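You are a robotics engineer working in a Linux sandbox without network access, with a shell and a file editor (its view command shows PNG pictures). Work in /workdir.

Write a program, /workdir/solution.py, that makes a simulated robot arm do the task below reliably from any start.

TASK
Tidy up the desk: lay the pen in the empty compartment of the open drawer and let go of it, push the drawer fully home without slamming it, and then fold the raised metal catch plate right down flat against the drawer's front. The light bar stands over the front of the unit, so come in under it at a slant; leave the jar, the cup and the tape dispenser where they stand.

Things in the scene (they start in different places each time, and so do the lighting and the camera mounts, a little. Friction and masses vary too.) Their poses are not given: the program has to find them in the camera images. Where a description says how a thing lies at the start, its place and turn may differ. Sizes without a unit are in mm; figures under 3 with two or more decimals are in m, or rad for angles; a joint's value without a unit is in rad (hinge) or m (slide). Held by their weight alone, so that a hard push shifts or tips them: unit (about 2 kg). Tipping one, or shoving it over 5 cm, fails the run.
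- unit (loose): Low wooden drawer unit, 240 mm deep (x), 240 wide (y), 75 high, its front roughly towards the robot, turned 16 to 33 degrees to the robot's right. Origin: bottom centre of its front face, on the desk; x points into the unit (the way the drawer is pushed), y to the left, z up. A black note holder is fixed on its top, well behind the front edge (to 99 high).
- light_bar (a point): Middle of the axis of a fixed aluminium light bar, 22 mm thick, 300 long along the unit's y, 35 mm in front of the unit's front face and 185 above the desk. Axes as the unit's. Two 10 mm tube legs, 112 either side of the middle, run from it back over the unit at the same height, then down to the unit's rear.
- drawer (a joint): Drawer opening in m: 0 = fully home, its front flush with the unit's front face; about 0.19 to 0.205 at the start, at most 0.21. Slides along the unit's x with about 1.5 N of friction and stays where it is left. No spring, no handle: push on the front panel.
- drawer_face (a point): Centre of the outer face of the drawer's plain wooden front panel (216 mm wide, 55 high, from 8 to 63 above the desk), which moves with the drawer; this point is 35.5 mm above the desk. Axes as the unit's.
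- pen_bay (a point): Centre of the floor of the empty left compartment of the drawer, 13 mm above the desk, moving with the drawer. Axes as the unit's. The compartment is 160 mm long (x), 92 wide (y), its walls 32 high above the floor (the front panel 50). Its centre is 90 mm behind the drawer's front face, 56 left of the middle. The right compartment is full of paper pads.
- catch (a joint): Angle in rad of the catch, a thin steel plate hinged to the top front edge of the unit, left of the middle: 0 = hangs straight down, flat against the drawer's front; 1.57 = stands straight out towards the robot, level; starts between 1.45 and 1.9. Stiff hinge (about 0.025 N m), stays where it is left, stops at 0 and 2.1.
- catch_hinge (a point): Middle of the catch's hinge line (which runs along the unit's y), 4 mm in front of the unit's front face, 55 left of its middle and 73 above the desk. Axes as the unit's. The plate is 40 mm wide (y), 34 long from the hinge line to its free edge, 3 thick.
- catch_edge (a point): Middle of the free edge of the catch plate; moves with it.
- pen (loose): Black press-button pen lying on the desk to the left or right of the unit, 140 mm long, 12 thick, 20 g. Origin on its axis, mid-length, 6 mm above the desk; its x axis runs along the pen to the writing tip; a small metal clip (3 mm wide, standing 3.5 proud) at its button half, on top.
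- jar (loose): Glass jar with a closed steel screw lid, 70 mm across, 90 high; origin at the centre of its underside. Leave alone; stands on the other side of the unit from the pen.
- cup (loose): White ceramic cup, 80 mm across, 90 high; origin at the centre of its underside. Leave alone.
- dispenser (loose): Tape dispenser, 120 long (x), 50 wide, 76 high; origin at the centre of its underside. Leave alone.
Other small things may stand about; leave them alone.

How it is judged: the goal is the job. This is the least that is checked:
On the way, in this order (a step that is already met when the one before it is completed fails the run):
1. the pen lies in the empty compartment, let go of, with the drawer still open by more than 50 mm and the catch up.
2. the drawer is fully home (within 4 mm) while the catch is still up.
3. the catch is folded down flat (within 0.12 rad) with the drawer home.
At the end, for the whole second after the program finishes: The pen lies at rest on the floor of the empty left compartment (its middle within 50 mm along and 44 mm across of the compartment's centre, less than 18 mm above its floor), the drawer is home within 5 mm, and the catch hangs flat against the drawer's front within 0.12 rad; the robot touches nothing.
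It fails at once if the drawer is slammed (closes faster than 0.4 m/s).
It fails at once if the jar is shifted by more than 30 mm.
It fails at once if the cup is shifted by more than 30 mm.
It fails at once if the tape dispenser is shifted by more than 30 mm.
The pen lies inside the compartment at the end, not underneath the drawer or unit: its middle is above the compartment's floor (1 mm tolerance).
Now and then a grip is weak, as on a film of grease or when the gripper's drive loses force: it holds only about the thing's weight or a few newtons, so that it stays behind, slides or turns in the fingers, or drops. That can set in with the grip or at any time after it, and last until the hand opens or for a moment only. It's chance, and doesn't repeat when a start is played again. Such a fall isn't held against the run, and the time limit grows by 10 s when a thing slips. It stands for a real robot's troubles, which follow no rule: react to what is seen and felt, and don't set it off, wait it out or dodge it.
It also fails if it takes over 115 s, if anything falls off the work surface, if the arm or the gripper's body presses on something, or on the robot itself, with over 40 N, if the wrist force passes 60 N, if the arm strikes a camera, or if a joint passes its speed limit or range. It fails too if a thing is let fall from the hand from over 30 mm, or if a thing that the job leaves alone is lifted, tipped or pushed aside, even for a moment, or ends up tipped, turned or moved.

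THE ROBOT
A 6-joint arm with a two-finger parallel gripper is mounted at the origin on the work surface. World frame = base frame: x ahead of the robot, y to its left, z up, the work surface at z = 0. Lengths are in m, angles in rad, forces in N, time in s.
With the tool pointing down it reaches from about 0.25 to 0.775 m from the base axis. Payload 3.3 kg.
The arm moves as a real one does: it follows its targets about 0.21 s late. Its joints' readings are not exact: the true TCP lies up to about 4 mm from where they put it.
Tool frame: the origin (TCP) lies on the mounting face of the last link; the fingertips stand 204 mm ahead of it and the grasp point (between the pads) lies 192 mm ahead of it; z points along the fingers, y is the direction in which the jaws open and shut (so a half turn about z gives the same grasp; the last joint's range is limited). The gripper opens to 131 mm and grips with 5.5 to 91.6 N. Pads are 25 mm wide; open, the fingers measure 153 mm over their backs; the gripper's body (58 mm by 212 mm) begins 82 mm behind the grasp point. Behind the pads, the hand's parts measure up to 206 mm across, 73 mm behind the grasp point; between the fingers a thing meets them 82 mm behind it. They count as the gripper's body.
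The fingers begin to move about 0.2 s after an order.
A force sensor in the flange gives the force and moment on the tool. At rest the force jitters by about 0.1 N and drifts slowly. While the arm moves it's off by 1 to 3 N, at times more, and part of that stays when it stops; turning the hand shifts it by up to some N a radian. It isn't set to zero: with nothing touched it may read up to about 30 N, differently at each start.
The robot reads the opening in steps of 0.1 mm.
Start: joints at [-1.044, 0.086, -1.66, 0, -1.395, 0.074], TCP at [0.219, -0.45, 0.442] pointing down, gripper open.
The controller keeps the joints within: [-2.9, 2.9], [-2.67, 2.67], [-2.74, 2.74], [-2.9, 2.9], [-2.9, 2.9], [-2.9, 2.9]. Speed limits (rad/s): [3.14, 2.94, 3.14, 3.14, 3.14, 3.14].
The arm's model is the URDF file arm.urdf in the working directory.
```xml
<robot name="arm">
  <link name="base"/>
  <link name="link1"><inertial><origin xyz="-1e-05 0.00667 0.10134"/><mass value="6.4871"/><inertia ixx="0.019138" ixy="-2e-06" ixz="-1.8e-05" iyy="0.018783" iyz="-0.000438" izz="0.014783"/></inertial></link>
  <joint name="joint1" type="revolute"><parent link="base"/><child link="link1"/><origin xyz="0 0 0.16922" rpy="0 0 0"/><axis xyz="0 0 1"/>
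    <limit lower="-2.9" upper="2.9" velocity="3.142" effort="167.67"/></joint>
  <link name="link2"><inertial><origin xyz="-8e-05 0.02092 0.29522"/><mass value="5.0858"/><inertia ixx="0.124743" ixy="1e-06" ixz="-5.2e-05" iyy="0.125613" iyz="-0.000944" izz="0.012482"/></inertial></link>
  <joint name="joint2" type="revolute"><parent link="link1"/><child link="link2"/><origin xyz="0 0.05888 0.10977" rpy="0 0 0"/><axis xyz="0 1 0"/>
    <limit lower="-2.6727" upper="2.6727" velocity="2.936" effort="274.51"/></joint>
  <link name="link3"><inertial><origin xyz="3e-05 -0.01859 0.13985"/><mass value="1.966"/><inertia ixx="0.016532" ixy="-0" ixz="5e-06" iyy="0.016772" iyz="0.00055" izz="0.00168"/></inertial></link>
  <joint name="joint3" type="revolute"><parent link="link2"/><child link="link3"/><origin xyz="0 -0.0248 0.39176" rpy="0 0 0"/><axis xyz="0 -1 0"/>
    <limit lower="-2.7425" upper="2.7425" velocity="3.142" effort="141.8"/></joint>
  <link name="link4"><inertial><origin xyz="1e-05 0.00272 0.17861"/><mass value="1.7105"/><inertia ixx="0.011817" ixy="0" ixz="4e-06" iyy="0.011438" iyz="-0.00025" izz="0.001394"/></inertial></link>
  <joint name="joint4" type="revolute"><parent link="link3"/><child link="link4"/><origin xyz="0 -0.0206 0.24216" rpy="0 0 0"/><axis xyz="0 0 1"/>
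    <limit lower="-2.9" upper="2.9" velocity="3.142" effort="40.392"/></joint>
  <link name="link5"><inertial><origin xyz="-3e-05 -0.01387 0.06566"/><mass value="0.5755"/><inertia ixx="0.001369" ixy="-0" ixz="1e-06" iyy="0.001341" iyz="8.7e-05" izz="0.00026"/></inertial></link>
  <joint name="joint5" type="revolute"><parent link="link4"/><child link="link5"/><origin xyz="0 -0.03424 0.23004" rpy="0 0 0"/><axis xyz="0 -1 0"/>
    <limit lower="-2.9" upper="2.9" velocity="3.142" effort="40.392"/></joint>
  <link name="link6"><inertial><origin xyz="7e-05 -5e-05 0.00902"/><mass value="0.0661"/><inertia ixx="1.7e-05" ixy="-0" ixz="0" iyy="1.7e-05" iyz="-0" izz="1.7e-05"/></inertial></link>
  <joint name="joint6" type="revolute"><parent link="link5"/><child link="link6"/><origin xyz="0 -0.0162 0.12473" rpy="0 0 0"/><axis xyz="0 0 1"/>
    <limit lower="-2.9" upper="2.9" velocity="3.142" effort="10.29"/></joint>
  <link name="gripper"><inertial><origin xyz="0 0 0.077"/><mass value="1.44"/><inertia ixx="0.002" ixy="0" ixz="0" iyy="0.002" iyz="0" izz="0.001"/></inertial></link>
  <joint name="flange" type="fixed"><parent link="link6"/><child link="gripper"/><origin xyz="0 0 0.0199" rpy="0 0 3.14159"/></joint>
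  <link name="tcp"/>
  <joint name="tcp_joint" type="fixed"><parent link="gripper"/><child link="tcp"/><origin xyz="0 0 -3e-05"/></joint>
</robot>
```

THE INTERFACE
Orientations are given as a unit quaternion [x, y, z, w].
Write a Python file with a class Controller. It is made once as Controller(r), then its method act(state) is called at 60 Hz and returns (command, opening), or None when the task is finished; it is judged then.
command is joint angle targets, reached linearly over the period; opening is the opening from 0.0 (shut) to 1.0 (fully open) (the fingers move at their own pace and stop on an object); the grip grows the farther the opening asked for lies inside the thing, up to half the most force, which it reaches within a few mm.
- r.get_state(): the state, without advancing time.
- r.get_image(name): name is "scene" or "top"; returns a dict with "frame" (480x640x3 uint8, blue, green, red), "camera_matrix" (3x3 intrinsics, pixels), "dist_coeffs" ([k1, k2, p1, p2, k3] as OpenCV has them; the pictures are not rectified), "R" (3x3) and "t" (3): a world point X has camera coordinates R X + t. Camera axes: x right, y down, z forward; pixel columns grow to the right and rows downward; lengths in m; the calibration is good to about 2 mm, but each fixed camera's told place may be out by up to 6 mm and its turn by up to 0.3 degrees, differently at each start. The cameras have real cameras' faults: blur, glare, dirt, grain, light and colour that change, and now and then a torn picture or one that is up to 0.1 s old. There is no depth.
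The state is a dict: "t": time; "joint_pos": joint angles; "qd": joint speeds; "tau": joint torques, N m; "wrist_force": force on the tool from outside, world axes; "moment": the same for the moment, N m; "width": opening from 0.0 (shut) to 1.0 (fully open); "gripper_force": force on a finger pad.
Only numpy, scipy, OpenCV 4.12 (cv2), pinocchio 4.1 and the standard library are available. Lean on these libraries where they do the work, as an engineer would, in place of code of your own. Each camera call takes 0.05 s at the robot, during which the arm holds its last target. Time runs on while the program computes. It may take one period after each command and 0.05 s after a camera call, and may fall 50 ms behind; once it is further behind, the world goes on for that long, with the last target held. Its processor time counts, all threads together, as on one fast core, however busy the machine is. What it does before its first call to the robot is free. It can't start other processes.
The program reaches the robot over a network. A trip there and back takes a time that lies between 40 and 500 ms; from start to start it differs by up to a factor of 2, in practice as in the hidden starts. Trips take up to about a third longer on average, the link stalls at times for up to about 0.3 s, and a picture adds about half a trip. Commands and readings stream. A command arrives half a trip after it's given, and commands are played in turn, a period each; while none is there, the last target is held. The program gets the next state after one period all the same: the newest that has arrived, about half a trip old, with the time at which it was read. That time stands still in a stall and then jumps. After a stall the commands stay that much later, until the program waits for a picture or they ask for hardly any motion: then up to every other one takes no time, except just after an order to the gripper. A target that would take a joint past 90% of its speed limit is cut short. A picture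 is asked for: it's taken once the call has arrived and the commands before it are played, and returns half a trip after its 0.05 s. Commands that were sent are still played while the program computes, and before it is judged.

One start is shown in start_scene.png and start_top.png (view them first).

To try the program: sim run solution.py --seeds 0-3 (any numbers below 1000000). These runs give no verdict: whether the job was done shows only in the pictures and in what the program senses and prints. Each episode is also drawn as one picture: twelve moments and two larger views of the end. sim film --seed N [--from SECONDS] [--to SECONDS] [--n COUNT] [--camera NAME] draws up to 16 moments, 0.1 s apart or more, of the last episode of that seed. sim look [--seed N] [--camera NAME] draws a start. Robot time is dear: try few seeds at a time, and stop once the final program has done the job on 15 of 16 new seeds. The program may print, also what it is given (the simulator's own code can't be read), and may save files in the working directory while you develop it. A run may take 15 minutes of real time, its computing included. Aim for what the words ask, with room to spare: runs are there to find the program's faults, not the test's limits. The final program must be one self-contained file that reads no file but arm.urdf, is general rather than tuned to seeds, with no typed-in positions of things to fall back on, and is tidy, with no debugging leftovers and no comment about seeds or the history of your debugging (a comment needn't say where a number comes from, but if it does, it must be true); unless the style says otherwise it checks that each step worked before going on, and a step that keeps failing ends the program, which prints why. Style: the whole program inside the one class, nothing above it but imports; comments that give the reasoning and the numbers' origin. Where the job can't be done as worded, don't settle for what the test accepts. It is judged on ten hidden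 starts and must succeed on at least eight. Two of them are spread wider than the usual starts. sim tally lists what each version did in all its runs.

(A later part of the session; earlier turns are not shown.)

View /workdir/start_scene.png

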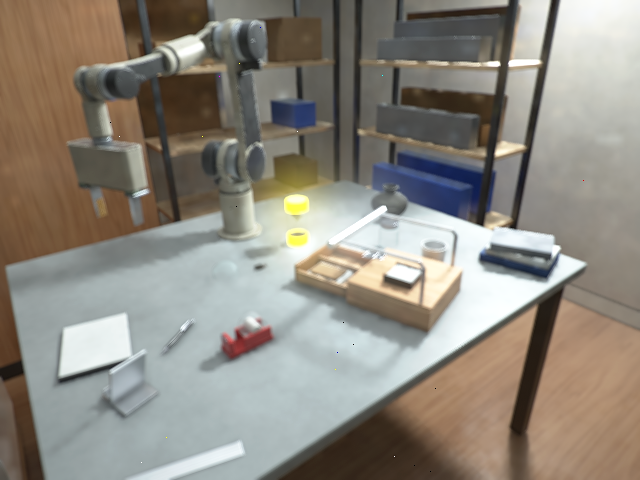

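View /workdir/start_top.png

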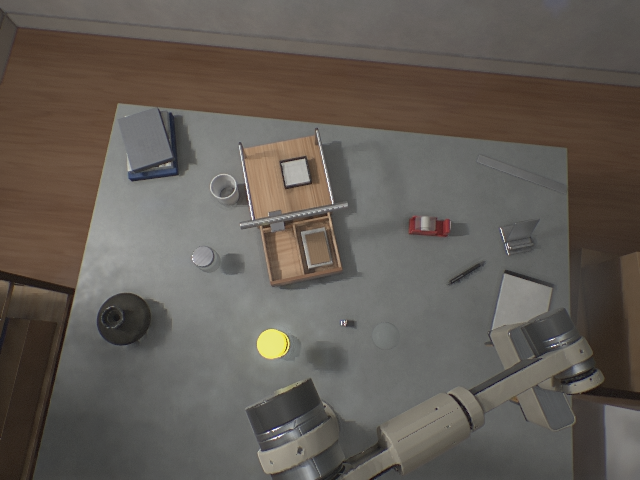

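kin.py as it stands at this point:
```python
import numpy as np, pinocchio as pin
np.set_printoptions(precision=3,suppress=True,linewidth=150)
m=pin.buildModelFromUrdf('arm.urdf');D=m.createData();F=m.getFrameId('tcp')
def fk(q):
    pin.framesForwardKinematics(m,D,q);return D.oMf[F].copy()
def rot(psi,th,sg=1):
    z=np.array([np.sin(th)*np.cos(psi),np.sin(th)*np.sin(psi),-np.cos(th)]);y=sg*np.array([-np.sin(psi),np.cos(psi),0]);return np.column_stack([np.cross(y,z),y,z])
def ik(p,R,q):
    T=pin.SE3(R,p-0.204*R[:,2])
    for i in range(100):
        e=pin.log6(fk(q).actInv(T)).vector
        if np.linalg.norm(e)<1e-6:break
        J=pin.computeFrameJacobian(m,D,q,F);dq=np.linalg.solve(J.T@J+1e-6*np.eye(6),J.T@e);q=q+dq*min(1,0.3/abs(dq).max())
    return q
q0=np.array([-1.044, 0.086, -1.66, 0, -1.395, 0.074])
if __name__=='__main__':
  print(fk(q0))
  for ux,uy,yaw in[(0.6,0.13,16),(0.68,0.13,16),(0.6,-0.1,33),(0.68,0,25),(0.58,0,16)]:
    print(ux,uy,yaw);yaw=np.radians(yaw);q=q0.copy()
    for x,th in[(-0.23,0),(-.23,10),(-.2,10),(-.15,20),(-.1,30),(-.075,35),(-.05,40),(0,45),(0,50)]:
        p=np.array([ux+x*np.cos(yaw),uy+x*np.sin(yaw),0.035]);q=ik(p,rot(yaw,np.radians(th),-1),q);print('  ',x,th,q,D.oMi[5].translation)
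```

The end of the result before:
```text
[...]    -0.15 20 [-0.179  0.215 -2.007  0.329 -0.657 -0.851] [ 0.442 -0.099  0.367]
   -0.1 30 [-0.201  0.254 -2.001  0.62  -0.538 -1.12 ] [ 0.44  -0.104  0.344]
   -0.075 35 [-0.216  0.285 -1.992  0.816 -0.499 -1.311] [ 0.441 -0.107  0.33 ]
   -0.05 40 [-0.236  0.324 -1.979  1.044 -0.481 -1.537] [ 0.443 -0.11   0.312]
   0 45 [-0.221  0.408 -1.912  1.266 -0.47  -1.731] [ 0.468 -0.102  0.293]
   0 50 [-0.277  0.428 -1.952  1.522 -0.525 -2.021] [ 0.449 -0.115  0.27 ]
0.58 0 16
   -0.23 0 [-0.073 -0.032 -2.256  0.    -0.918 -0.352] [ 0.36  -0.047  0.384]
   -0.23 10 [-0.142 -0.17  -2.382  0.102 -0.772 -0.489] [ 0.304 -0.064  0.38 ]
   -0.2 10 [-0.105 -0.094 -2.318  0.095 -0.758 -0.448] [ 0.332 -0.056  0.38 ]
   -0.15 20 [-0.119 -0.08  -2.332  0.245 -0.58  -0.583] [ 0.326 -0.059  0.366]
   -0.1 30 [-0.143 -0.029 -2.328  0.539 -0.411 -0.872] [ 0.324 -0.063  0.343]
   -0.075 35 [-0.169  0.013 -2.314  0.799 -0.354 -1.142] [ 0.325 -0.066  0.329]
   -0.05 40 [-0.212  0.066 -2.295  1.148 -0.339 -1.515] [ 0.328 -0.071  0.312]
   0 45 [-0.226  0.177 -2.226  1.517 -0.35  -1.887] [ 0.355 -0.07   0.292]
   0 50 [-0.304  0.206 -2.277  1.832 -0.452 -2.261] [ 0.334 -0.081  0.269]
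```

```bash
cd /workdir; cat > exp1.py <<'E'
import numpy as np, pickle, pinocchio as pin
from scipy.spatial.transform import Rotation as Rot
class Controller:
    def __init__(s,r):
        s.r=r;s.m=pin.buildModelFromUrdf('arm.urdf');s.D=s.m.createData();s.F=s.m.getFrameId('tcp');s.g=s.run();s.log=[];s.ims=[];s.q=None;s.o=1.0;s.tag=''
    def fk(s,q):
        pin.framesForwardKinematics(s.m,s.D,q);T=s.D.oMf[s.F];return T.translation+0.204*T.rotation[:,2],T.rotation.copy()
    def ik(s,p,R,q):
        T=pin.SE3(R,p-0.204*R[:,2])
        for i in range(30):
            pin.framesForwardKinematics(s.m,s.D,q);e=pin.log6(s.D.oMf[s.F].actInv(T)).vector
            if np.linalg.norm(e)<1e-6:break
            J=pin.computeFrameJacobian(s.m,s.D,q,s.F);q=q+np.linalg.solve(J.T@J+1e-6*np.eye(6),J.T@e)
        return q
    def rot(s,psi,th,be=0):
        return (Rot.from_euler('ZYX',[psi,-th,be]).as_matrix())@np.diag([1,-1,-1.])
    def move(s,p,R,v=0.3,stop=None):
        p0,R0=s.fk(s.q);p=np.array(p,float);w=pin.log3(R0.T@R);n=int(max(np.linalg.norm(p-p0)/0.005,np.linalg.norm(w)/0.03))+1
        Q=[s.q];T=[0]
        for u in np.arange(1,n+1)/n:
            Q.append(s.ik(p0+u*(p-p0),R0@pin.exp3(w*u),Q[-1]));T.append(T[-1]+max(np.linalg.norm(p-p0)/n/v,abs(Q[-1]-Q[-2]).max()/1.2))
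        Q=np.array(Q);t=np.arange(-0.4,T[-1]+0.4,1/60);k=np.hanning(25);k/=k.sum()
        Q=np.column_stack([np.convolve(np.interp(t,T,c),k,'valid') for c in Q.T])
        for q in Q:
            s.q=q;yield
            if stop and stop():return
    def wait(s,T):
        for i in range(int(T*60)):yield
    def snap(s):
        s.ims.append(dict(tag=s.tag,top=s.r.get_image('top'),scene=s.r.get_image('scene'),st=s.r.get_state(),q=s.q))
    def run(s):
        s.snap()
        s.o=0.3
        yield from s.move([0.38,-0.36,0.12],s.rot(-0.7,0));yield from s.wait(1);s.snap()
        yield from s.move([0.38,-0.36,0.010],s.rot(-0.7,0),0.15);yield from s.wait(1.0)
        f0=s.st['wrist_force'].copy();s.tag='touch'
        yield from s.move([0.38,-0.36,-0.006],s.rot(-0.7,0),0.004,lambda:s.st['wrist_force'][2]-f0[2]>3)
        yield from s.wait(1);s.tag=''
        yield from s.move([0.38,-0.36,0.13],s.rot(-0.7,0),0.2)
        s.o=0.6
        yield from s.move([0.48,-0.2,0.13],s.rot(0.4,0.9));yield from s.wait(1);s.snap()
        s.o=0.0;yield from s.wait(1.5);s.snap()
        yield from s.move([0.5,-0.0,0.13],s.rot(0.6,0.9));yield from s.wait(1);s.snap()
        s.o=0.6;yield from s.wait(1.5);s.snap()
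        pickle.dump((s.log,s.ims),open('data/exp1.pkl','wb'))
    def act(s,st):
        s.st=st
        if s.q is None:s.q=np.array(st['joint_pos'])
        try:next(s.g)
        except StopIteration:return None
        s.log.append((st,s.q,s.o,s.tag));return s.q,s.o
E
sim run exp1.py --seeds 7; ls pics; cat > an1.py <<'E'
import pickle,cv2
from kin import *
log,ims=pickle.load(open('data/exp1.pkl','rb'))
def tip(q):T=fk(q);return T.translation+.204*T.rotation[:,2]
for i,(st,q,o,tag) in enumerate(log):
    if i%12==0 or (tag and i%4==0):print(i,round(st['t'],3),tag,tip(q)*1e3,(tip(st['joint_pos'])-tip(q))*1e3,st['wrist_force'],st['moment'],o,round(st['width'],3),round(st['gripper_force'],1))
a=[np.hstack([i['top']['frame'],i['scene']['frame']]) for i in ims[1:]]
cv2.imwrite('pics/z.png',np.vstack(a[:4]))
E
python3 an1.py
```

View /workdir/pics/z.png

```text
seed 7: ran (22.89 s)
  peaks (forces smoothed over 0.04 s; joint_speed as a share of its limit): {'wrist_N': 20.85, 'joint_speed': 0.38}
seed 7 drawn, picture: /workdir/pics/film_29_7.png
1 run
film_29_7.png
look_1.png
look_2.png
look_3.png
m0.png
m1.png
z.png
z2.png
0 0.0  [ 218.638 -449.405  237.768] [0. 0. 0.] [  4.73  -15.713   1.699] [-0.361 -0.132 -0.176] 0.3 1.0 0.0
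12 0.725  [ 225.27  -445.912  232.979] [-6.59  -3.479  4.81 ] [  4.603 -15.595   1.61 ] [-0.378 -0.133 -0.172] 0.3 1.0 0.0
24 0.925  [ 263.106 -425.31   205.466] [-44.464 -24.066  32.292] [  4.683 -15.604   1.601] [-0.361 -0.131 -0.181] 0.3 0.98 0.0
36 1.125  [ 307.325 -400.804  173.204] [-77.453 -44.031  59.048] [  4.087 -16.125   1.737] [-0.419 -0.025 -0.187] 0.3 0.661 0.0
48 1.325  [ 351.404 -376.355  141.055] [-87.    -49.605  66.302] [  3.357 -15.742   2.67 ] [-0.358 -0.09  -0.181] 0.3 0.333 0.0
60 1.517  [ 378.616 -360.798  121.023] [-73.391 -42.877  56.703] [  5.312 -15.264   3.365] [-0.37  -0.113 -0.196] 0.3 0.301 0.0
72 1.725  [ 380. -360.  120.] [-30.754 -18.998  25.392] [  3.684 -16.606   2.907] [-0.333 -0.168 -0.196] 0.3 0.3 0.0
84 1.925  [ 380. -360.  120.] [-6.791 -4.098  6.269] [  4.733 -13.97    0.008] [-0.298 -0.158 -0.194] 0.3 0.3 0.0
96 2.125  [ 380. -360.  120.] [-1.326 -1.136  1.89 ] [  3.697 -14.856   1.591] [-0.334 -0.096 -0.19 ] 0.3 0.3 0.0
108 2.325  [ 380. -360.  120.] [-0.342 -0.611  0.847] [  3.877 -14.841   1.369] [-0.351 -0.106 -0.205] 0.3 0.3 0.0
120 2.525  [ 380. -360.  120.] [-0.024 -0.264  0.311] [  3.391 -14.611   1.635] [-0.333 -0.104 -0.192] 0.3 0.3 0.0
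132 3.35  [ 380.    -360.     119.931] [-0.112  0.137 -0.068] [  4.053 -14.416   1.634] [-0.331 -0.106 -0.2  ] 0.3 0.3 0.0
144 3.558  [ 380.069 -360.057  108.941] [-0.172  0.207 10.92 ] [  4.045 -13.997   1.415] [-0.329 -0.115 -0.2  ] 0.3 0.3 0.0
156 3.758  [ 380.092 -360.076   79.976] [ 0.098 -0.036 38.913] [  3.596 -15.005   2.063] [-0.345 -0.108 -0.202] 0.3 0.3 0.0
168 3.958  [ 380.091 -360.075   49.979] [ 0.452 -0.304 55.136] [  4.028 -16.115   2.775] [-0.351 -0.133 -0.196] 0.3 0.3 0.0
180 4.158  [ 380.067 -360.055   21.027] [-0.066  0.101 56.785] [  2.922 -16.728   2.4  ] [-0.354 -0.113 -0.201] 0.3 0.3 0.0
192 4.358  [ 380.    -360.      10.069] [ 0.175 -0.104 39.519] [  4.538 -14.714   2.085] [-0.347 -0.132 -0.212] 0.3 0.3 0.0
204 4.558  [ 380. -360.   10.] [-0.237  0.239 13.131] [  3.587 -15.029   1.848] [-0.35  -0.127 -0.212] 0.3 0.3 0.0
216 4.758  [ 380. -360.   10.] [-0.186  0.198  2.365] [  3.665 -15.444   1.921] [-0.35  -0.119 -0.205] 0.3 0.3 0.0
228 4.958  [ 380. -360.   10.] [ 0.352 -0.28   1.06 ] [  4.158 -15.28    2.959] [-0.344 -0.136 -0.206] 0.3 0.3 0.0
240 5.158  [ 380. -360.   10.] [ 0.198 -0.116  0.385] [  4.12  -15.088   2.518] [-0.339 -0.129 -0.203] 0.3 0.3 0.0
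252 5.358  [ 380. -360.   10.] [ 0.098 -0.036  0.143] [  3.655 -15.133   2.524] [-0.364 -0.112 -0.198] 0.3 0.3 0.0
256 5.417 touch [ 380. -360.   10.] [ 0.052 -0.009  0.072] [  3.925 -15.012   2.659] [-0.352 -0.1   -0.206] 0.3 0.3 0.0
260 5.492 touch [ 380.    -360.       9.998] [ 0.037 -0.037  0.059] [  3.877 -15.169   2.548] [-0.346 -0.116 -0.203] 0.3 0.3 0.0
264 5.55 touch [ 380.    -360.       9.972] [0.002 0.028 0.054] [  4.028 -15.073   2.606] [-0.341 -0.126 -0.201] 0.3 0.3 0.0
268 5.625 touch [ 380.    -360.       9.881] [ 0.005 -0.015  0.134] [  3.916 -15.185   2.569] [-0.344 -0.124 -0.203] 0.3 0.3 0.0
272 5.692 touch [ 380.001 -360.001    9.705] [0.05  0.013 0.31 ] [  4.144 -15.207   2.658] [-0.343 -0.124 -0.194] 0.3 0.3 0.0
276 5.758 touch [ 380.001 -360.001    9.465] [-0.006  0.015  0.543] [  4.115 -15.014   2.347] [-0.341 -0.112 -0.206] 0.3 0.3 0.0
280 5.825 touch [ 380.002 -360.002    9.2  ] [0.009 0.043 0.779] [  3.662 -14.991   2.392] [-0.348 -0.131 -0.205] 0.3 0.3 0.0
284 5.892 touch [ 380.002 -360.002    8.933] [0.021 0.041 1.027] [  3.848 -15.027   2.582] [-0.344 -0.123 -0.204] 0.3 0.3 0.0
288 5.958 touch [ 380.003 -360.002    8.666] [0.055 0.003 1.262] [  3.783 -15.024   2.632] [-0.351 -0.122 -0.197] 0.3 0.3 0.0
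292 6.025 touch [ 380.003 -360.002    8.4  ] [0.026 0.018 1.384] [  4.158 -14.92    2.544] [-0.346 -0.131 -0.197] 0.3 0.3 0.0
296 6.092 touch [ 380.003 -360.002    8.133] [0.047 0.006 1.502] [  3.892 -15.105   2.282] [-0.34  -0.126 -0.199] 0.3 0.3 0.0
300 6.158 touch [ 380.003 -360.002    7.866] [0.054 0.036 1.528] [  4.042 -15.081   2.613] [-0.337 -0.121 -0.208] 0.3 0.3 0.0
304 6.225 touch [ 380.003 -360.002    7.6  ] [ 0.007 -0.006  1.547] [  3.887 -14.883   2.3  ] [-0.341 -0.116 -0.2  ] 0.3 0.3 0.0
308 6.292 touch [ 380.003 -360.002    7.333] [-0.008 -0.007  1.541] [  3.485 -14.838   2.634] [-0.335 -0.111 -0.2  ] 0.3 0.3 0.0
312 6.358 touch [ 380.002 -360.002    7.066] [0.03  0.027 1.573] [  3.609 -14.76    2.799] [-0.352 -0.112 -0.193] 0.3 0.3 0.0
316 6.425 touch [ 380.002 -360.002    6.8  ] [-0.006  0.024  1.554] [  3.804 -14.749   2.565] [-0.339 -0.122 -0.199] 0.3 0.3 0.0
320 6.492 touch [ 380.001 -360.001    6.533] [0.003 0.028 1.555] [  3.76  -14.595   2.959] [-0.335 -0.127 -0.2  ] 0.3 0.3 0.0
324 6.55 touch [ 380.001 -360.001    6.267] [0.004 0.025 1.584] [  4.26  -14.911   2.908] [-0.336 -0.125 -0.208] 0.3 0.3 0.0
328 6.625 touch [ 380.001 -360.001    6.   ] [0.007 0.049 1.588] [  4.025 -15.208   3.235] [-0.35  -0.148 -0.193] 0.3 0.3 0.0
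332 6.692 touch [ 380.001 -360.001    5.733] [ 0.02  -0.026  1.611] [  4.456 -14.685   2.922] [-0.346 -0.14  -0.194] 0.3 0.3 0.0
336 6.758 touch [ 380.001 -360.001    5.466] [0.015 0.017 1.604] [  4.772 -15.188   2.93 ] [-0.35  -0.145 -0.204] 0.3 0.3 0.0
340 6.825 touch [ 380.002 -360.002    5.2  ] [-0.005  0.012  1.581] [  4.395 -14.994   2.643] [-0.338 -0.13  -0.205] 0.3 0.3 0.0
344 6.892 touch [ 380.002 -360.002    4.933] [-0.031  0.032  1.573] [  4.713 -15.026   2.435] [-0.345 -0.134 -0.213] 0.3 0.3 0.0
348 6.958 touch [ 380.003 -360.002    4.666] [-0.004  0.027  1.597] [  4.137 -15.726   2.725] [-0.348 -0.142 -0.211] 0.3 0.3 0.0
352 7.025 touch [ 380.003 -360.002    4.4  ] [0.056 0.012 1.659] [  4.237 -15.145   2.831] [-0.35  -0.119 -0.2  ] 0.3 0.3 0.0
356 7.092 touch [ 380.003 -360.002    4.133] [0.012 0.035 1.603] [  4.41  -15.166   2.127] [-0.355 -0.137 -0.211] 0.3 0.3 0.0
360 7.158 touch [ 380.003 -360.002    3.866] [-0.002  0.022  1.603] [  4.244 -15.079   2.519] [-0.36  -0.127 -0.213] 0.3 0.3 0.0
364 7.225 touch [ 380.003 -360.002    3.6  ] [0.015 0.023 1.615] [  4.151 -15.075   2.781] [-0.343 -0.135 -0.194] 0.3 0.3 0.0
368 7.292 touch [ 380.003 -360.002    3.333] [0.032 0.028 1.614] [  4.509 -14.756   2.67 ] [-0.342 -0.132 -0.208] 0.3 0.3 0.0
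372 7.358 touch [ 380.002 -360.002    3.066] [0.015 0.005 1.602] [  4.502 -14.781   2.343] [-0.341 -0.128 -0.2  ] 0.3 0.3 0.0
376 7.425 touch [ 380.002 -360.002    2.8  ] [0.01  0.022 1.608] [  4.246 -14.958   2.744] [-0.335 -0.13  -0.199] 0.3 0.3 0.0
380 7.492 touch [ 380.001 -360.001    2.533] [-0.002  0.017  1.602] [  4.608 -14.699   2.691] [-0.338 -0.121 -0.197] 0.3 0.3 0.0
384 7.558 touch [ 380.001 -360.001    2.267] [-0.008 -0.002  1.603] [  4.362 -14.84    2.43 ] [-0.342 -0.132 -0.205] 0.3 0.3 0.0
388 7.625 touch [ 380.001 -360.001    2.   ] [0.025 0.002 1.617] [  4.691 -14.722   2.535] [-0.329 -0.135 -0.212] 0.3 0.3 0.0
392 7.692 touch [ 380.001 -360.001    1.733] [0.004 0.01  1.604] [  4.36  -14.25    2.552] [-0.333 -0.125 -0.201] 0.3 0.3 0.0
396 7.758 touch [ 380.001 -360.001    1.466] [0.039 0.006 1.609] [  4.001 -14.614   2.838] [-0.339 -0.124 -0.214] 0.3 0.3 0.0
400 7.825 touch [ 380.002 -360.002    1.2  ] [-0.001  0.02   1.617] [  4.496 -14.367   2.306] [-0.341 -0.133 -0.209] 0.3 0.3 0.0
404 7.892 touch [ 380.002 -360.002    0.933] [0.017 0.027 1.62 ] [  4.331 -14.684   2.814] [-0.337 -0.12  -0.202] 0.3 0.3 0.0
408 7.958 touch [ 380.003 -360.002    0.666] [-0.016  0.002  1.585] [  4.151 -14.555   2.665] [-0.338 -0.128 -0.19 ] 0.3 0.3 0.0
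412 8.025 touch [ 380.003 -360.002    0.4  ] [-0.03   0.025  1.585] [  4.477 -15.195   2.8  ] [-0.351 -0.123 -0.193] 0.3 0.3 0.0
416 8.092 touch [ 380.003 -360.002    0.133] [0.024 0.038 1.601] [  4.295 -15.079   1.893] [-0.342 -0.131 -0.206] 0.3 0.3 0.0
420 8.158 touch [ 380.003 -360.002   -0.134] [-0.006  0.031  1.593] [  3.928 -14.879   1.903] [-0.347 -0.116 -0.198] 0.3 0.3 0.0
424 8.225 touch [ 380.003 -360.002   -0.4  ] [-0.     0.008  1.601] [  4.392 -15.372   1.865] [-0.354 -0.109 -0.198] 0.3 0.3 0.0
428 8.292 touch [ 380.003 -360.002   -0.667] [0.009 0.033 1.599] [  4.44  -16.192   1.369] [-0.356 -0.119 -0.217] 0.3 0.3 0.0
432 8.358 touch [ 380.002 -360.002   -0.934] [0.005 0.023 1.617] [  4.692 -15.721   1.582] [-0.36  -0.126 -0.212] 0.3 0.3 0.0
436 8.425 touch [ 380.002 -360.002   -1.2  ] [-0.015  0.041  1.575] [  4.317 -15.265   1.959] [-0.36  -0.123 -0.209] 0.3 0.3 0.0
440 8.492 touch [ 380.001 -360.001   -1.467] [0.021 0.001 1.625] [  4.314 -15.498   1.867] [-0.355 -0.126 -0.221] 0.3 0.3 0.0
444 8.558 touch [ 380.001 -360.001   -1.733] [ 0.033 -0.015  1.606] [  4.712 -15.755   2.15 ] [-0.358 -0.13  -0.212] 0.3 0.3 0.0
448 8.617 touch [ 380.001 -360.001   -2.   ] [0.022 0.04  1.608] [  4.224 -15.6     2.313] [-0.372 -0.132 -0.213] 0.3 0.3 0.0
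452 8.692 touch [ 380.001 -360.001   -2.267] [-0.004  0.021  1.592] [  4.194 -15.873   2.012] [-0.35  -0.118 -0.21 ] 0.3 0.3 0.0
456 8.758 touch [ 380.001 -360.001   -2.534] [-0.009  0.023  1.581] [  4.397 -15.816   2.226] [-0.358 -0.131 -0.221] 0.3 0.3 0.0
460 8.825 touch [ 380.002 -360.001   -2.667] [-0.021 -0.025  1.579] [  4.582 -13.75    8.95 ] [ 0.062 -0.096 -0.227] 0.3 0.3 3.8
464 8.892 touch [ 380.002 -360.001   -2.667] [-0.005 -0.018  1.582] [  4.198 -13.464   9.345] [ 0.075 -0.079 -0.219] 0.3 0.3 3.9
468 8.95 touch [ 380.002 -360.001   -2.667] [-0.001 -0.033  1.595] [  3.255 -12.978  10.545] [ 0.242  0.121 -0.232] 0.3 0.3 4.4
472 9.025 touch [ 380.002 -360.001   -2.667] [ 0.018 -0.023  1.551] [  3.079 -11.489  17.249] [ 0.423  0.186 -0.233] 0.3 0.3 7.8
476 9.092 touch [ 380.002 -360.001   -2.667] [-0.033 -0.011  1.535] [  3.    -11.418  18.419] [ 0.443  0.21  -0.231] 0.3 0.3 8.3
480 9.158 touch [ 380.002 -360.001   -2.667] [ 0.019 -0.023  1.531] [  2.473 -10.9    20.302] [ 0.597  0.361 -0.224] 0.3 0.3 9.4
484 9.217 touch [ 380.002 -360.001   -2.667] [-0.015 -0.029  1.523] [  2.102 -10.774  21.27 ] [ 0.657  0.417 -0.237] 0.3 0.3 9.6
488 9.292 touch [ 380.002 -360.001   -2.667] [ 0.029 -0.063  1.576] [  2.148 -10.501  21.266] [ 0.671  0.425 -0.233] 0.3 0.3 9.9
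492 9.358 touch [ 380.002 -360.001   -2.667] [ 0.007 -0.043  1.538] [  2.034 -10.576  21.649] [ 0.679  0.429 -0.229] 0.3 0.3 10.0
496 9.425 touch [ 380.002 -360.001   -2.667] [ 0.001 -0.047  1.522] [  2.222 -10.584  21.643] [ 0.675  0.433 -0.244] 0.3 0.3 10.0
500 9.492 touch [ 380.002 -360.001   -2.667] [-0.027  0.004  1.524] [  2.529 -10.411  22.188] [ 0.669  0.427 -0.231] 0.3 0.3 10.1
504 9.558 touch [ 380.002 -360.001   -2.667] [-0.002 -0.039  1.531] [  2.142 -10.635  21.891] [ 0.677  0.432 -0.229] 0.3 0.3 10.1
508 9.625 touch [ 380.002 -360.001   -2.667] [-0.019 -0.043  1.523] [  1.833 -10.705  22.   ] [ 0.671  0.425 -0.238] 0.3 0.3 10.1
512 9.692 touch [ 380.002 -360.001   -2.667] [-0.041 -0.039  1.518] [  1.897 -10.327  22.229] [ 0.669  0.422 -0.242] 0.3 0.3 10.1
516 9.75 touch [ 380.002 -360.001   -2.667] [-0.04  -0.033  1.504] [  2.205 -10.169  22.111] [ 0.674  0.428 -0.214] 0.3 0.3 10.1
528 9.95  [ 380.019 -360.016   -0.524] [-0.023 -0.023 -0.626] [  1.954 -10.436  22.246] [ 0.681  0.433 -0.236] 0.3 0.3 10.1
540 10.158  [ 380.16  -360.131   27.329] [ -0.187   0.096 -28.479] [  2.03  -10.269  21.844] [ 0.671  0.428 -0.235] 0.3 0.3 10.1
552 10.35  [ 380.163 -360.134   67.293] [ -0.481   0.349 -67.53 ] [  4.915 -15.555   0.228] [-0.407 -0.213 -0.202] 0.3 0.3 0.0
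564 10.558  [ 380.153 -360.125  107.019] [ -2.447   1.917 -80.582] [  3.903 -15.264   3.221] [-0.373 -0.134 -0.203] 0.3 0.3 0.0
576 10.758  [ 380.005 -360.005  129.236] [ -0.811   0.58  -63.817] [  3.217 -15.18    1.78 ] [-0.344 -0.123 -0.2  ] 0.3 0.3 0.0
588 10.958  [ 380.113 -359.821  129.998] [ -0.439   0.019 -27.073] [  4.483 -14.445   0.658] [-0.339 -0.11  -0.201] 0.6 0.3 0.0
600 11.15  [ 388.308 -346.763  129.758] [ -8.321 -13.302  -6.524] [  3.772 -15.05    2.197] [-0.346 -0.11  -0.201] 0.6 0.3 0.0
612 11.358  [ 404.146 -321.213  129.727] [-23.695 -38.517  -0.412] [  4.004 -15.809   1.909] [-0.403 -0.071 -0.222] 0.6 0.424 0.0
624 11.367  [ 417.348 -299.937  129.741] [-36.71  -59.597  -0.209] [  3.707 -15.898   1.297] [-0.419 -0.049 -0.208] 0.6 0.437 0.0
636 11.758  [ 428.662 -281.717  129.727] [-32.157 -51.475   1.864] [  3.122 -15.098   2.681] [-0.272  0.09  -0.249] 0.6 0.6 0.0
648 11.925  [ 438.922 -265.204  129.689] [-35.612 -60.081   0.405] [  4.306 -16.138   1.925] [-0.346  0.146 -0.289] 0.6 0.6 0.0
660 12.158  [ 448.756 -249.393  129.638] [-32.584 -52.75    0.308] [  3.012 -14.152   2.524] [-0.265  0.315 -0.291] 0.6 0.6 0.0
672 12.358  [ 458.677 -233.476  129.589] [-31.28  -49.884   0.481] [  2.661 -15.313   1.64 ] [-0.271  0.452 -0.313] 0.6 0.6 0.0
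684 12.558  [ 469.15  -216.731  129.561] [-31.449 -49.577   0.378] [  1.242 -15.089   1.218] [-0.295  0.579 -0.312] 0.6 0.6 0.0
696 12.758  [ 478.521 -202.204  129.879] [-30.364 -49.633   1.023] [  1.392 -14.525   1.498] [-0.304  0.696 -0.31 ] 0.6 0.6 0.0
708 12.958  [ 480. -200.  130.] [-21.412 -37.168   2.915] [  0.07  -14.584   2.506] [-0.349  0.771 -0.323] 0.6 0.6 0.0
720 13.158  [ 480. -200.  130.] [-11.404 -20.431   2.25 ] [  0.599 -15.065   1.303] [-0.391  0.839 -0.309] 0.6 0.6 0.0
732 13.358  [ 480. -200.  130.] [-2.531 -6.59   1.667] [  0.631 -15.318   0.526] [-0.459  0.887 -0.277] 0.6 0.6 0.0
744 13.558  [ 480. -200.  130.] [ 0.664 -1.55   1.707] [  0.808 -15.947   0.684] [-0.468  0.902 -0.306] 0.6 0.6 0.0
756 13.758  [ 480. -200.  130.] [ 0.645 -0.474  1.191] [  0.513 -16.253   0.745] [-0.486  0.917 -0.295] 0.6 0.6 0.0
768 13.958  [ 480. -200.  130.] [ 0.157 -0.167  0.343] [  0.542 -15.658   1.134] [-0.483  0.918 -0.31 ] 0.0 0.6 0.0
780 14.775  [ 480. -200.  130.] [-0.017 -0.034 -0.012] [  0.411 -15.882   1.109] [-0.489  0.918 -0.309] 0.0 0.6 0.0
792 14.975  [ 480. -200.  130.] [-0.     0.018 -0.002] [  0.469 -16.078   0.914] [-0.482  0.907 -0.302] 0.0 0.587 0.0
804 15.175  [ 480. -200.  130.] [ 0.002 -0.003  0.013] [  0.369 -15.58    0.723] [-0.49   0.914 -0.309] 0.0 0.276 0.0
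816 15.375  [ 480. -200.  130.] [ 0.006 -0.034  0.031] [  0.181 -15.869   0.723] [-0.478  0.913 -0.303] 0.0 0.012 0.0
828 15.575  [ 480. -200.  130.] [ 0.006 -0.036  0.042] [  0.191 -16.222   0.965] [-0.484  0.912 -0.31 ] 0.0 0.004 0.0
840 15.775  [ 480. -200.  130.] [ 0.01  -0.018  0.014] [  0.714 -15.791   0.34 ] [-0.493  0.911 -0.306] 0.0 0.004 0.0
852 15.975  [ 480. -200.  130.] [ 0.021 -0.011  0.041] [  0.456 -15.987   0.907] [-0.477  0.915 -0.326] 0.0 0.004 0.0
864 16.8  [ 480.078 -199.31   130.002] [-0.077 -0.718 -0.002] [  0.315 -15.681   0.898] [-0.482  0.928 -0.309] 0.0 0.004 0.0
876 17.0  [ 483.508 -169.42   130.091] [ -3.537 -30.61   -0.11 ] [  0.599 -16.273   1.114] [-0.484  0.914 -0.31 ] 0.0 0.004 0.0
888 17.192  [ 489.486 -110.414  130.064] [-10.052 -86.607  -1.428] [  0.757 -17.129   1.642] [-0.554  0.932 -0.395] 0.0 0.004 0.0
900 17.4  [495.465 -50.756 130.017] [ -12.003 -111.28    -1.569] [ -0.51  -16.666   1.564] [-0.542  0.894 -0.333] 0.0 0.004 0.0
912 17.6  [499.593  -5.069 129.998] [ -10.039 -103.017   -0.85 ] [ -0.242 -16.664   0.613] [-0.582  0.876 -0.272] 0.0 0.004 0.0
924 17.8  [500.   0. 130.] [ -4.771 -51.879  -0.844] [  1.123 -15.08    0.539] [-0.607  0.847 -0.242] 0.0 0.004 0.0
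936 17.992  [500.   0. 130.] [ -2.122 -12.743  -0.714] [  1.202 -15.376   2.254] [-0.582  0.81  -0.192] 0.0 0.004 0.0
948 18.2  [500.   0. 130.] [-0.633 -2.286 -0.503] [  0.427 -16.24    1.134] [-0.645  0.808 -0.23 ] 0.0 0.004 0.0
960 18.4  [500.   0. 130.] [-0.167 -0.853 -0.227] [  0.    -16.253   1.501] [-0.668  0.814 -0.244] 0.0 0.004 0.0
972 18.6  [500.   0. 130.] [-0.077 -0.319 -0.099] [  0.167 -16.462   0.895] [-0.665  0.824 -0.255] 0.0 0.004 0.0
984 19.408  [500.   0. 130.] [-0.004 -0.002  0.004] [  0.074 -16.802   0.883] [-0.659  0.824 -0.254] 0.6 0.004 0.0
996 19.608  [500.   0. 130.] [-0.028 -0.005 -0.031] [  0.113 -16.276   0.913] [-0.659  0.831 -0.249] 0.6 0.004 0.0
1008 19.8  [500.   0. 130.] [0.005 0.018 0.012] [  0.072 -16.598   0.593] [-0.669  0.819 -0.23 ] 0.6 0.024 0.0
1020 20.008  [500.   0. 130.] [-0.009  0.031  0.005] [ -0.004 -16.691   0.847] [-0.668  0.825 -0.252] 0.6 0.357 0.0
1032 20.2  [500.   0. 130.] [-0.014  0.01  -0.025] [ -0.087 -16.187   0.724] [-0.665  0.822 -0.251] 0.6 0.591 0.0
1044 20.408  [500.   0. 130.] [0.016 0.005 0.012] [  0.093 -16.644   0.651] [-0.67   0.823 -0.256] 0.6 0.6 0.0
1056 20.608  [500.   0. 130.] [-0.022  0.007 -0.023] [  0.38  -16.21    0.733] [-0.658  0.821 -0.244] 0.6 0.6 0.0
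1068 20.808  [500.   0. 130.] [-0.011  0.019 -0.02 ] [  0.077 -16.467   0.75 ] [-0.659  0.82  -0.262] 0.6 0.6 0.0
```

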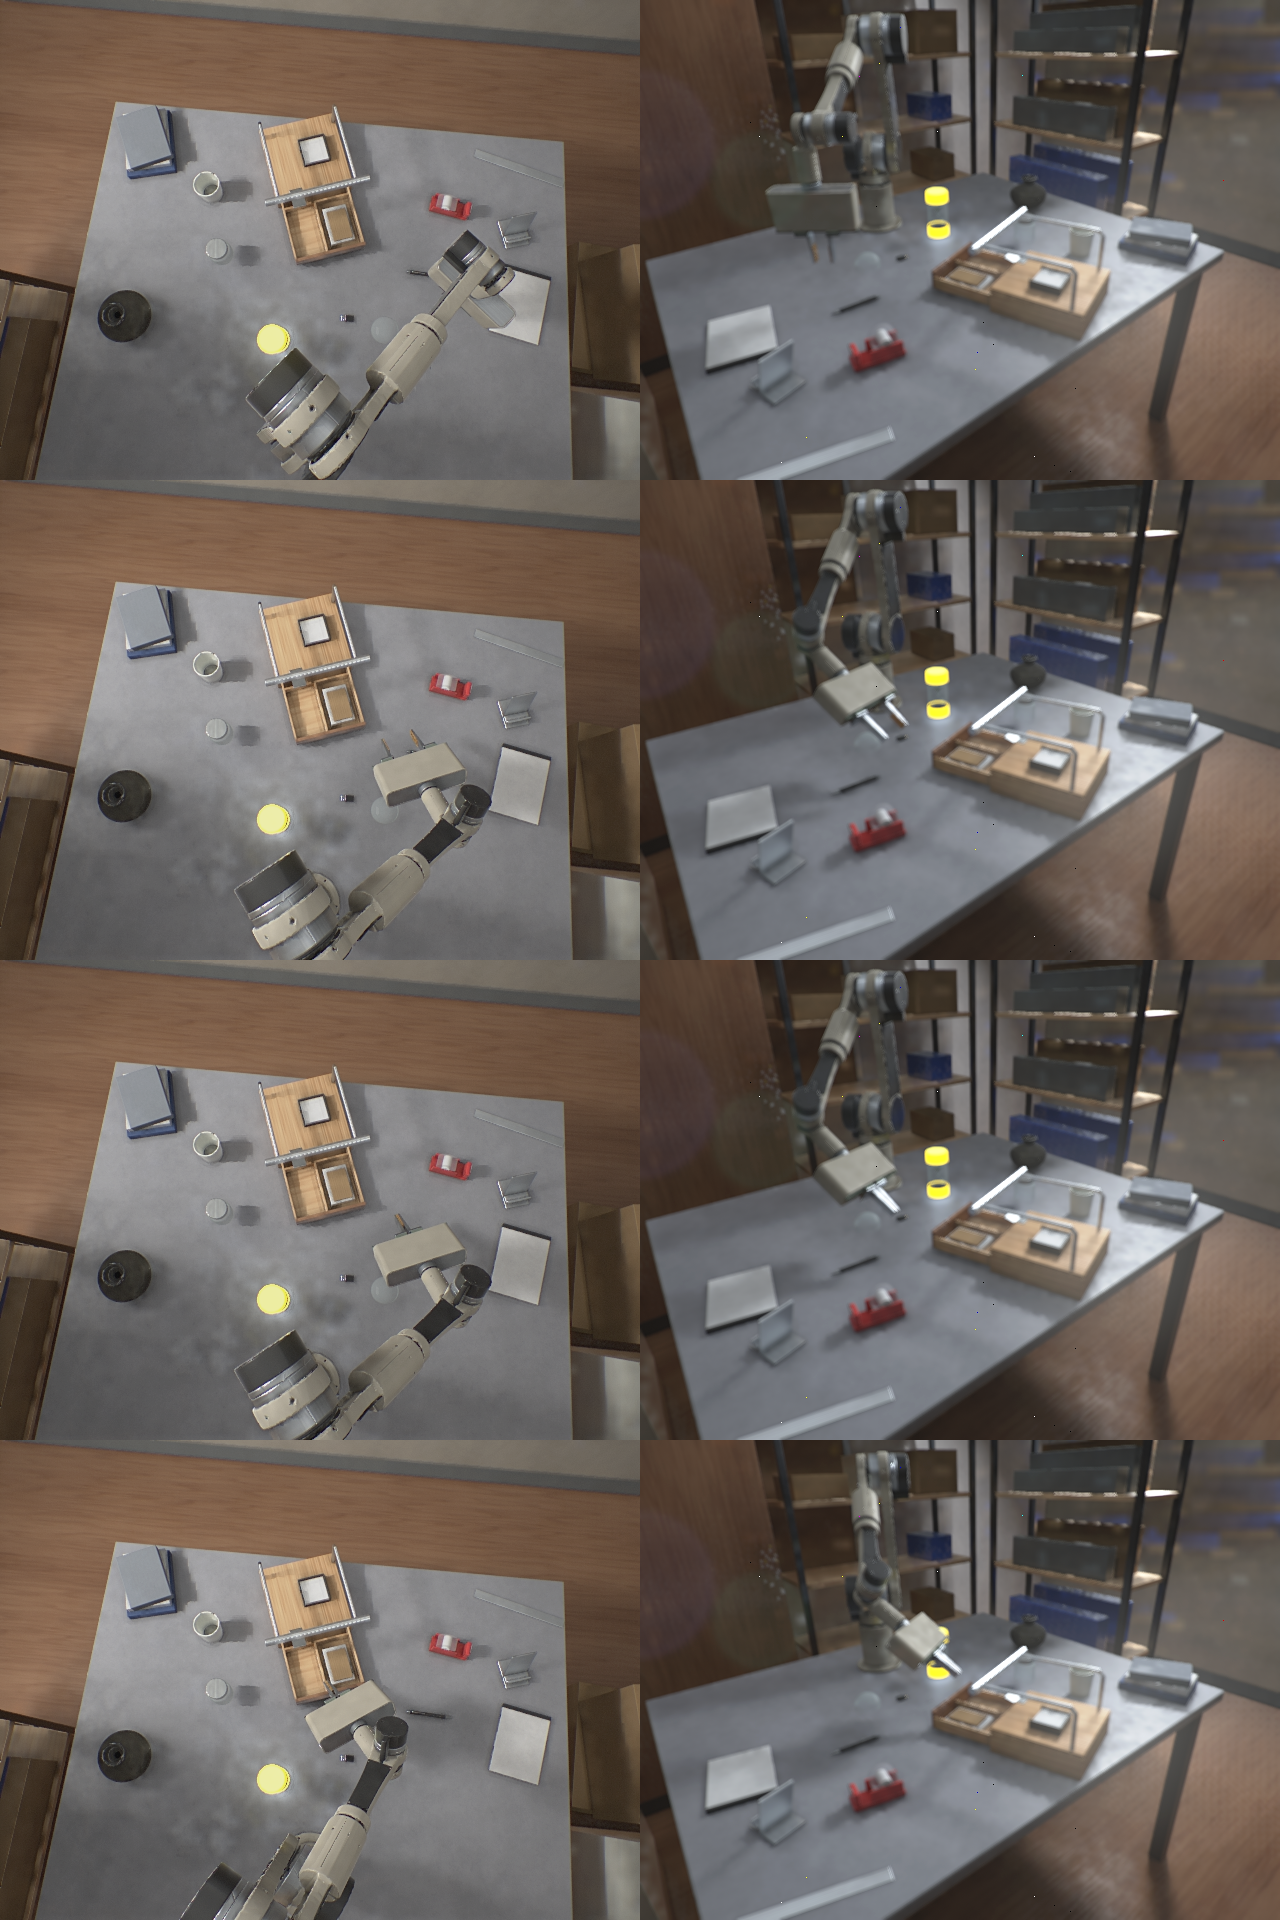

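```bash
cd /workdir; cat > an2.py <<'E'
import pickle,cv2,itertools
from kin import *
log,ims=pickle.load(open('data/exp1.pkl','rb'))
def proj(d,P):
    c=P@np.array(d['R']).T+d['t'];K=np.array(d['camera_matrix']);return c[...,:2]/c[...,2:]*[K[0,0],K[1,1]]+K[:2,2]
rows=[]
for i in (0,2,5):
  row=[]
  for cam in('top','scene'):
    im=ims[i];d=im[cam];T=fk(im['st']['joint_pos']);w=im['st']['width']*.131/2
    c=proj(d,T.translation+T.rotation[:,2]*.1).astype(int)-55
    S=7;a=cv2.resize(d['frame'][c[1]:c[1]+110,c[0]:c[0]+110],None,fx=S,fy=S,interpolation=cv2.INTER_CUBIC)
    for b in([(-.029,.029),(-.106,.106),(0,.11)],[(-.0125,.0125),(w,w+.011),(.11,.204)],[(-.0125,.0125),(-w-.011,-w),(.11,.204)]):
        V=np.array(list(itertools.product(*b)));u=(proj(d,V@T.rotation.T+T.translation)-c+.5)*S-.5
        for p in range(8):
            for k in(1,2,4):
                if not p&k:cv2.line(a,tuple(u[p].round().astype(int)),tuple(u[p|k].round().astype(int)),(0,0,255),1)
    row.append(a)
  rows.append(np.hstack(row))
cv2.imwrite('pics/z.png',np.vstack(rows[:2]))
E
python3 an2.py
```

View /workdir/pics/z.png

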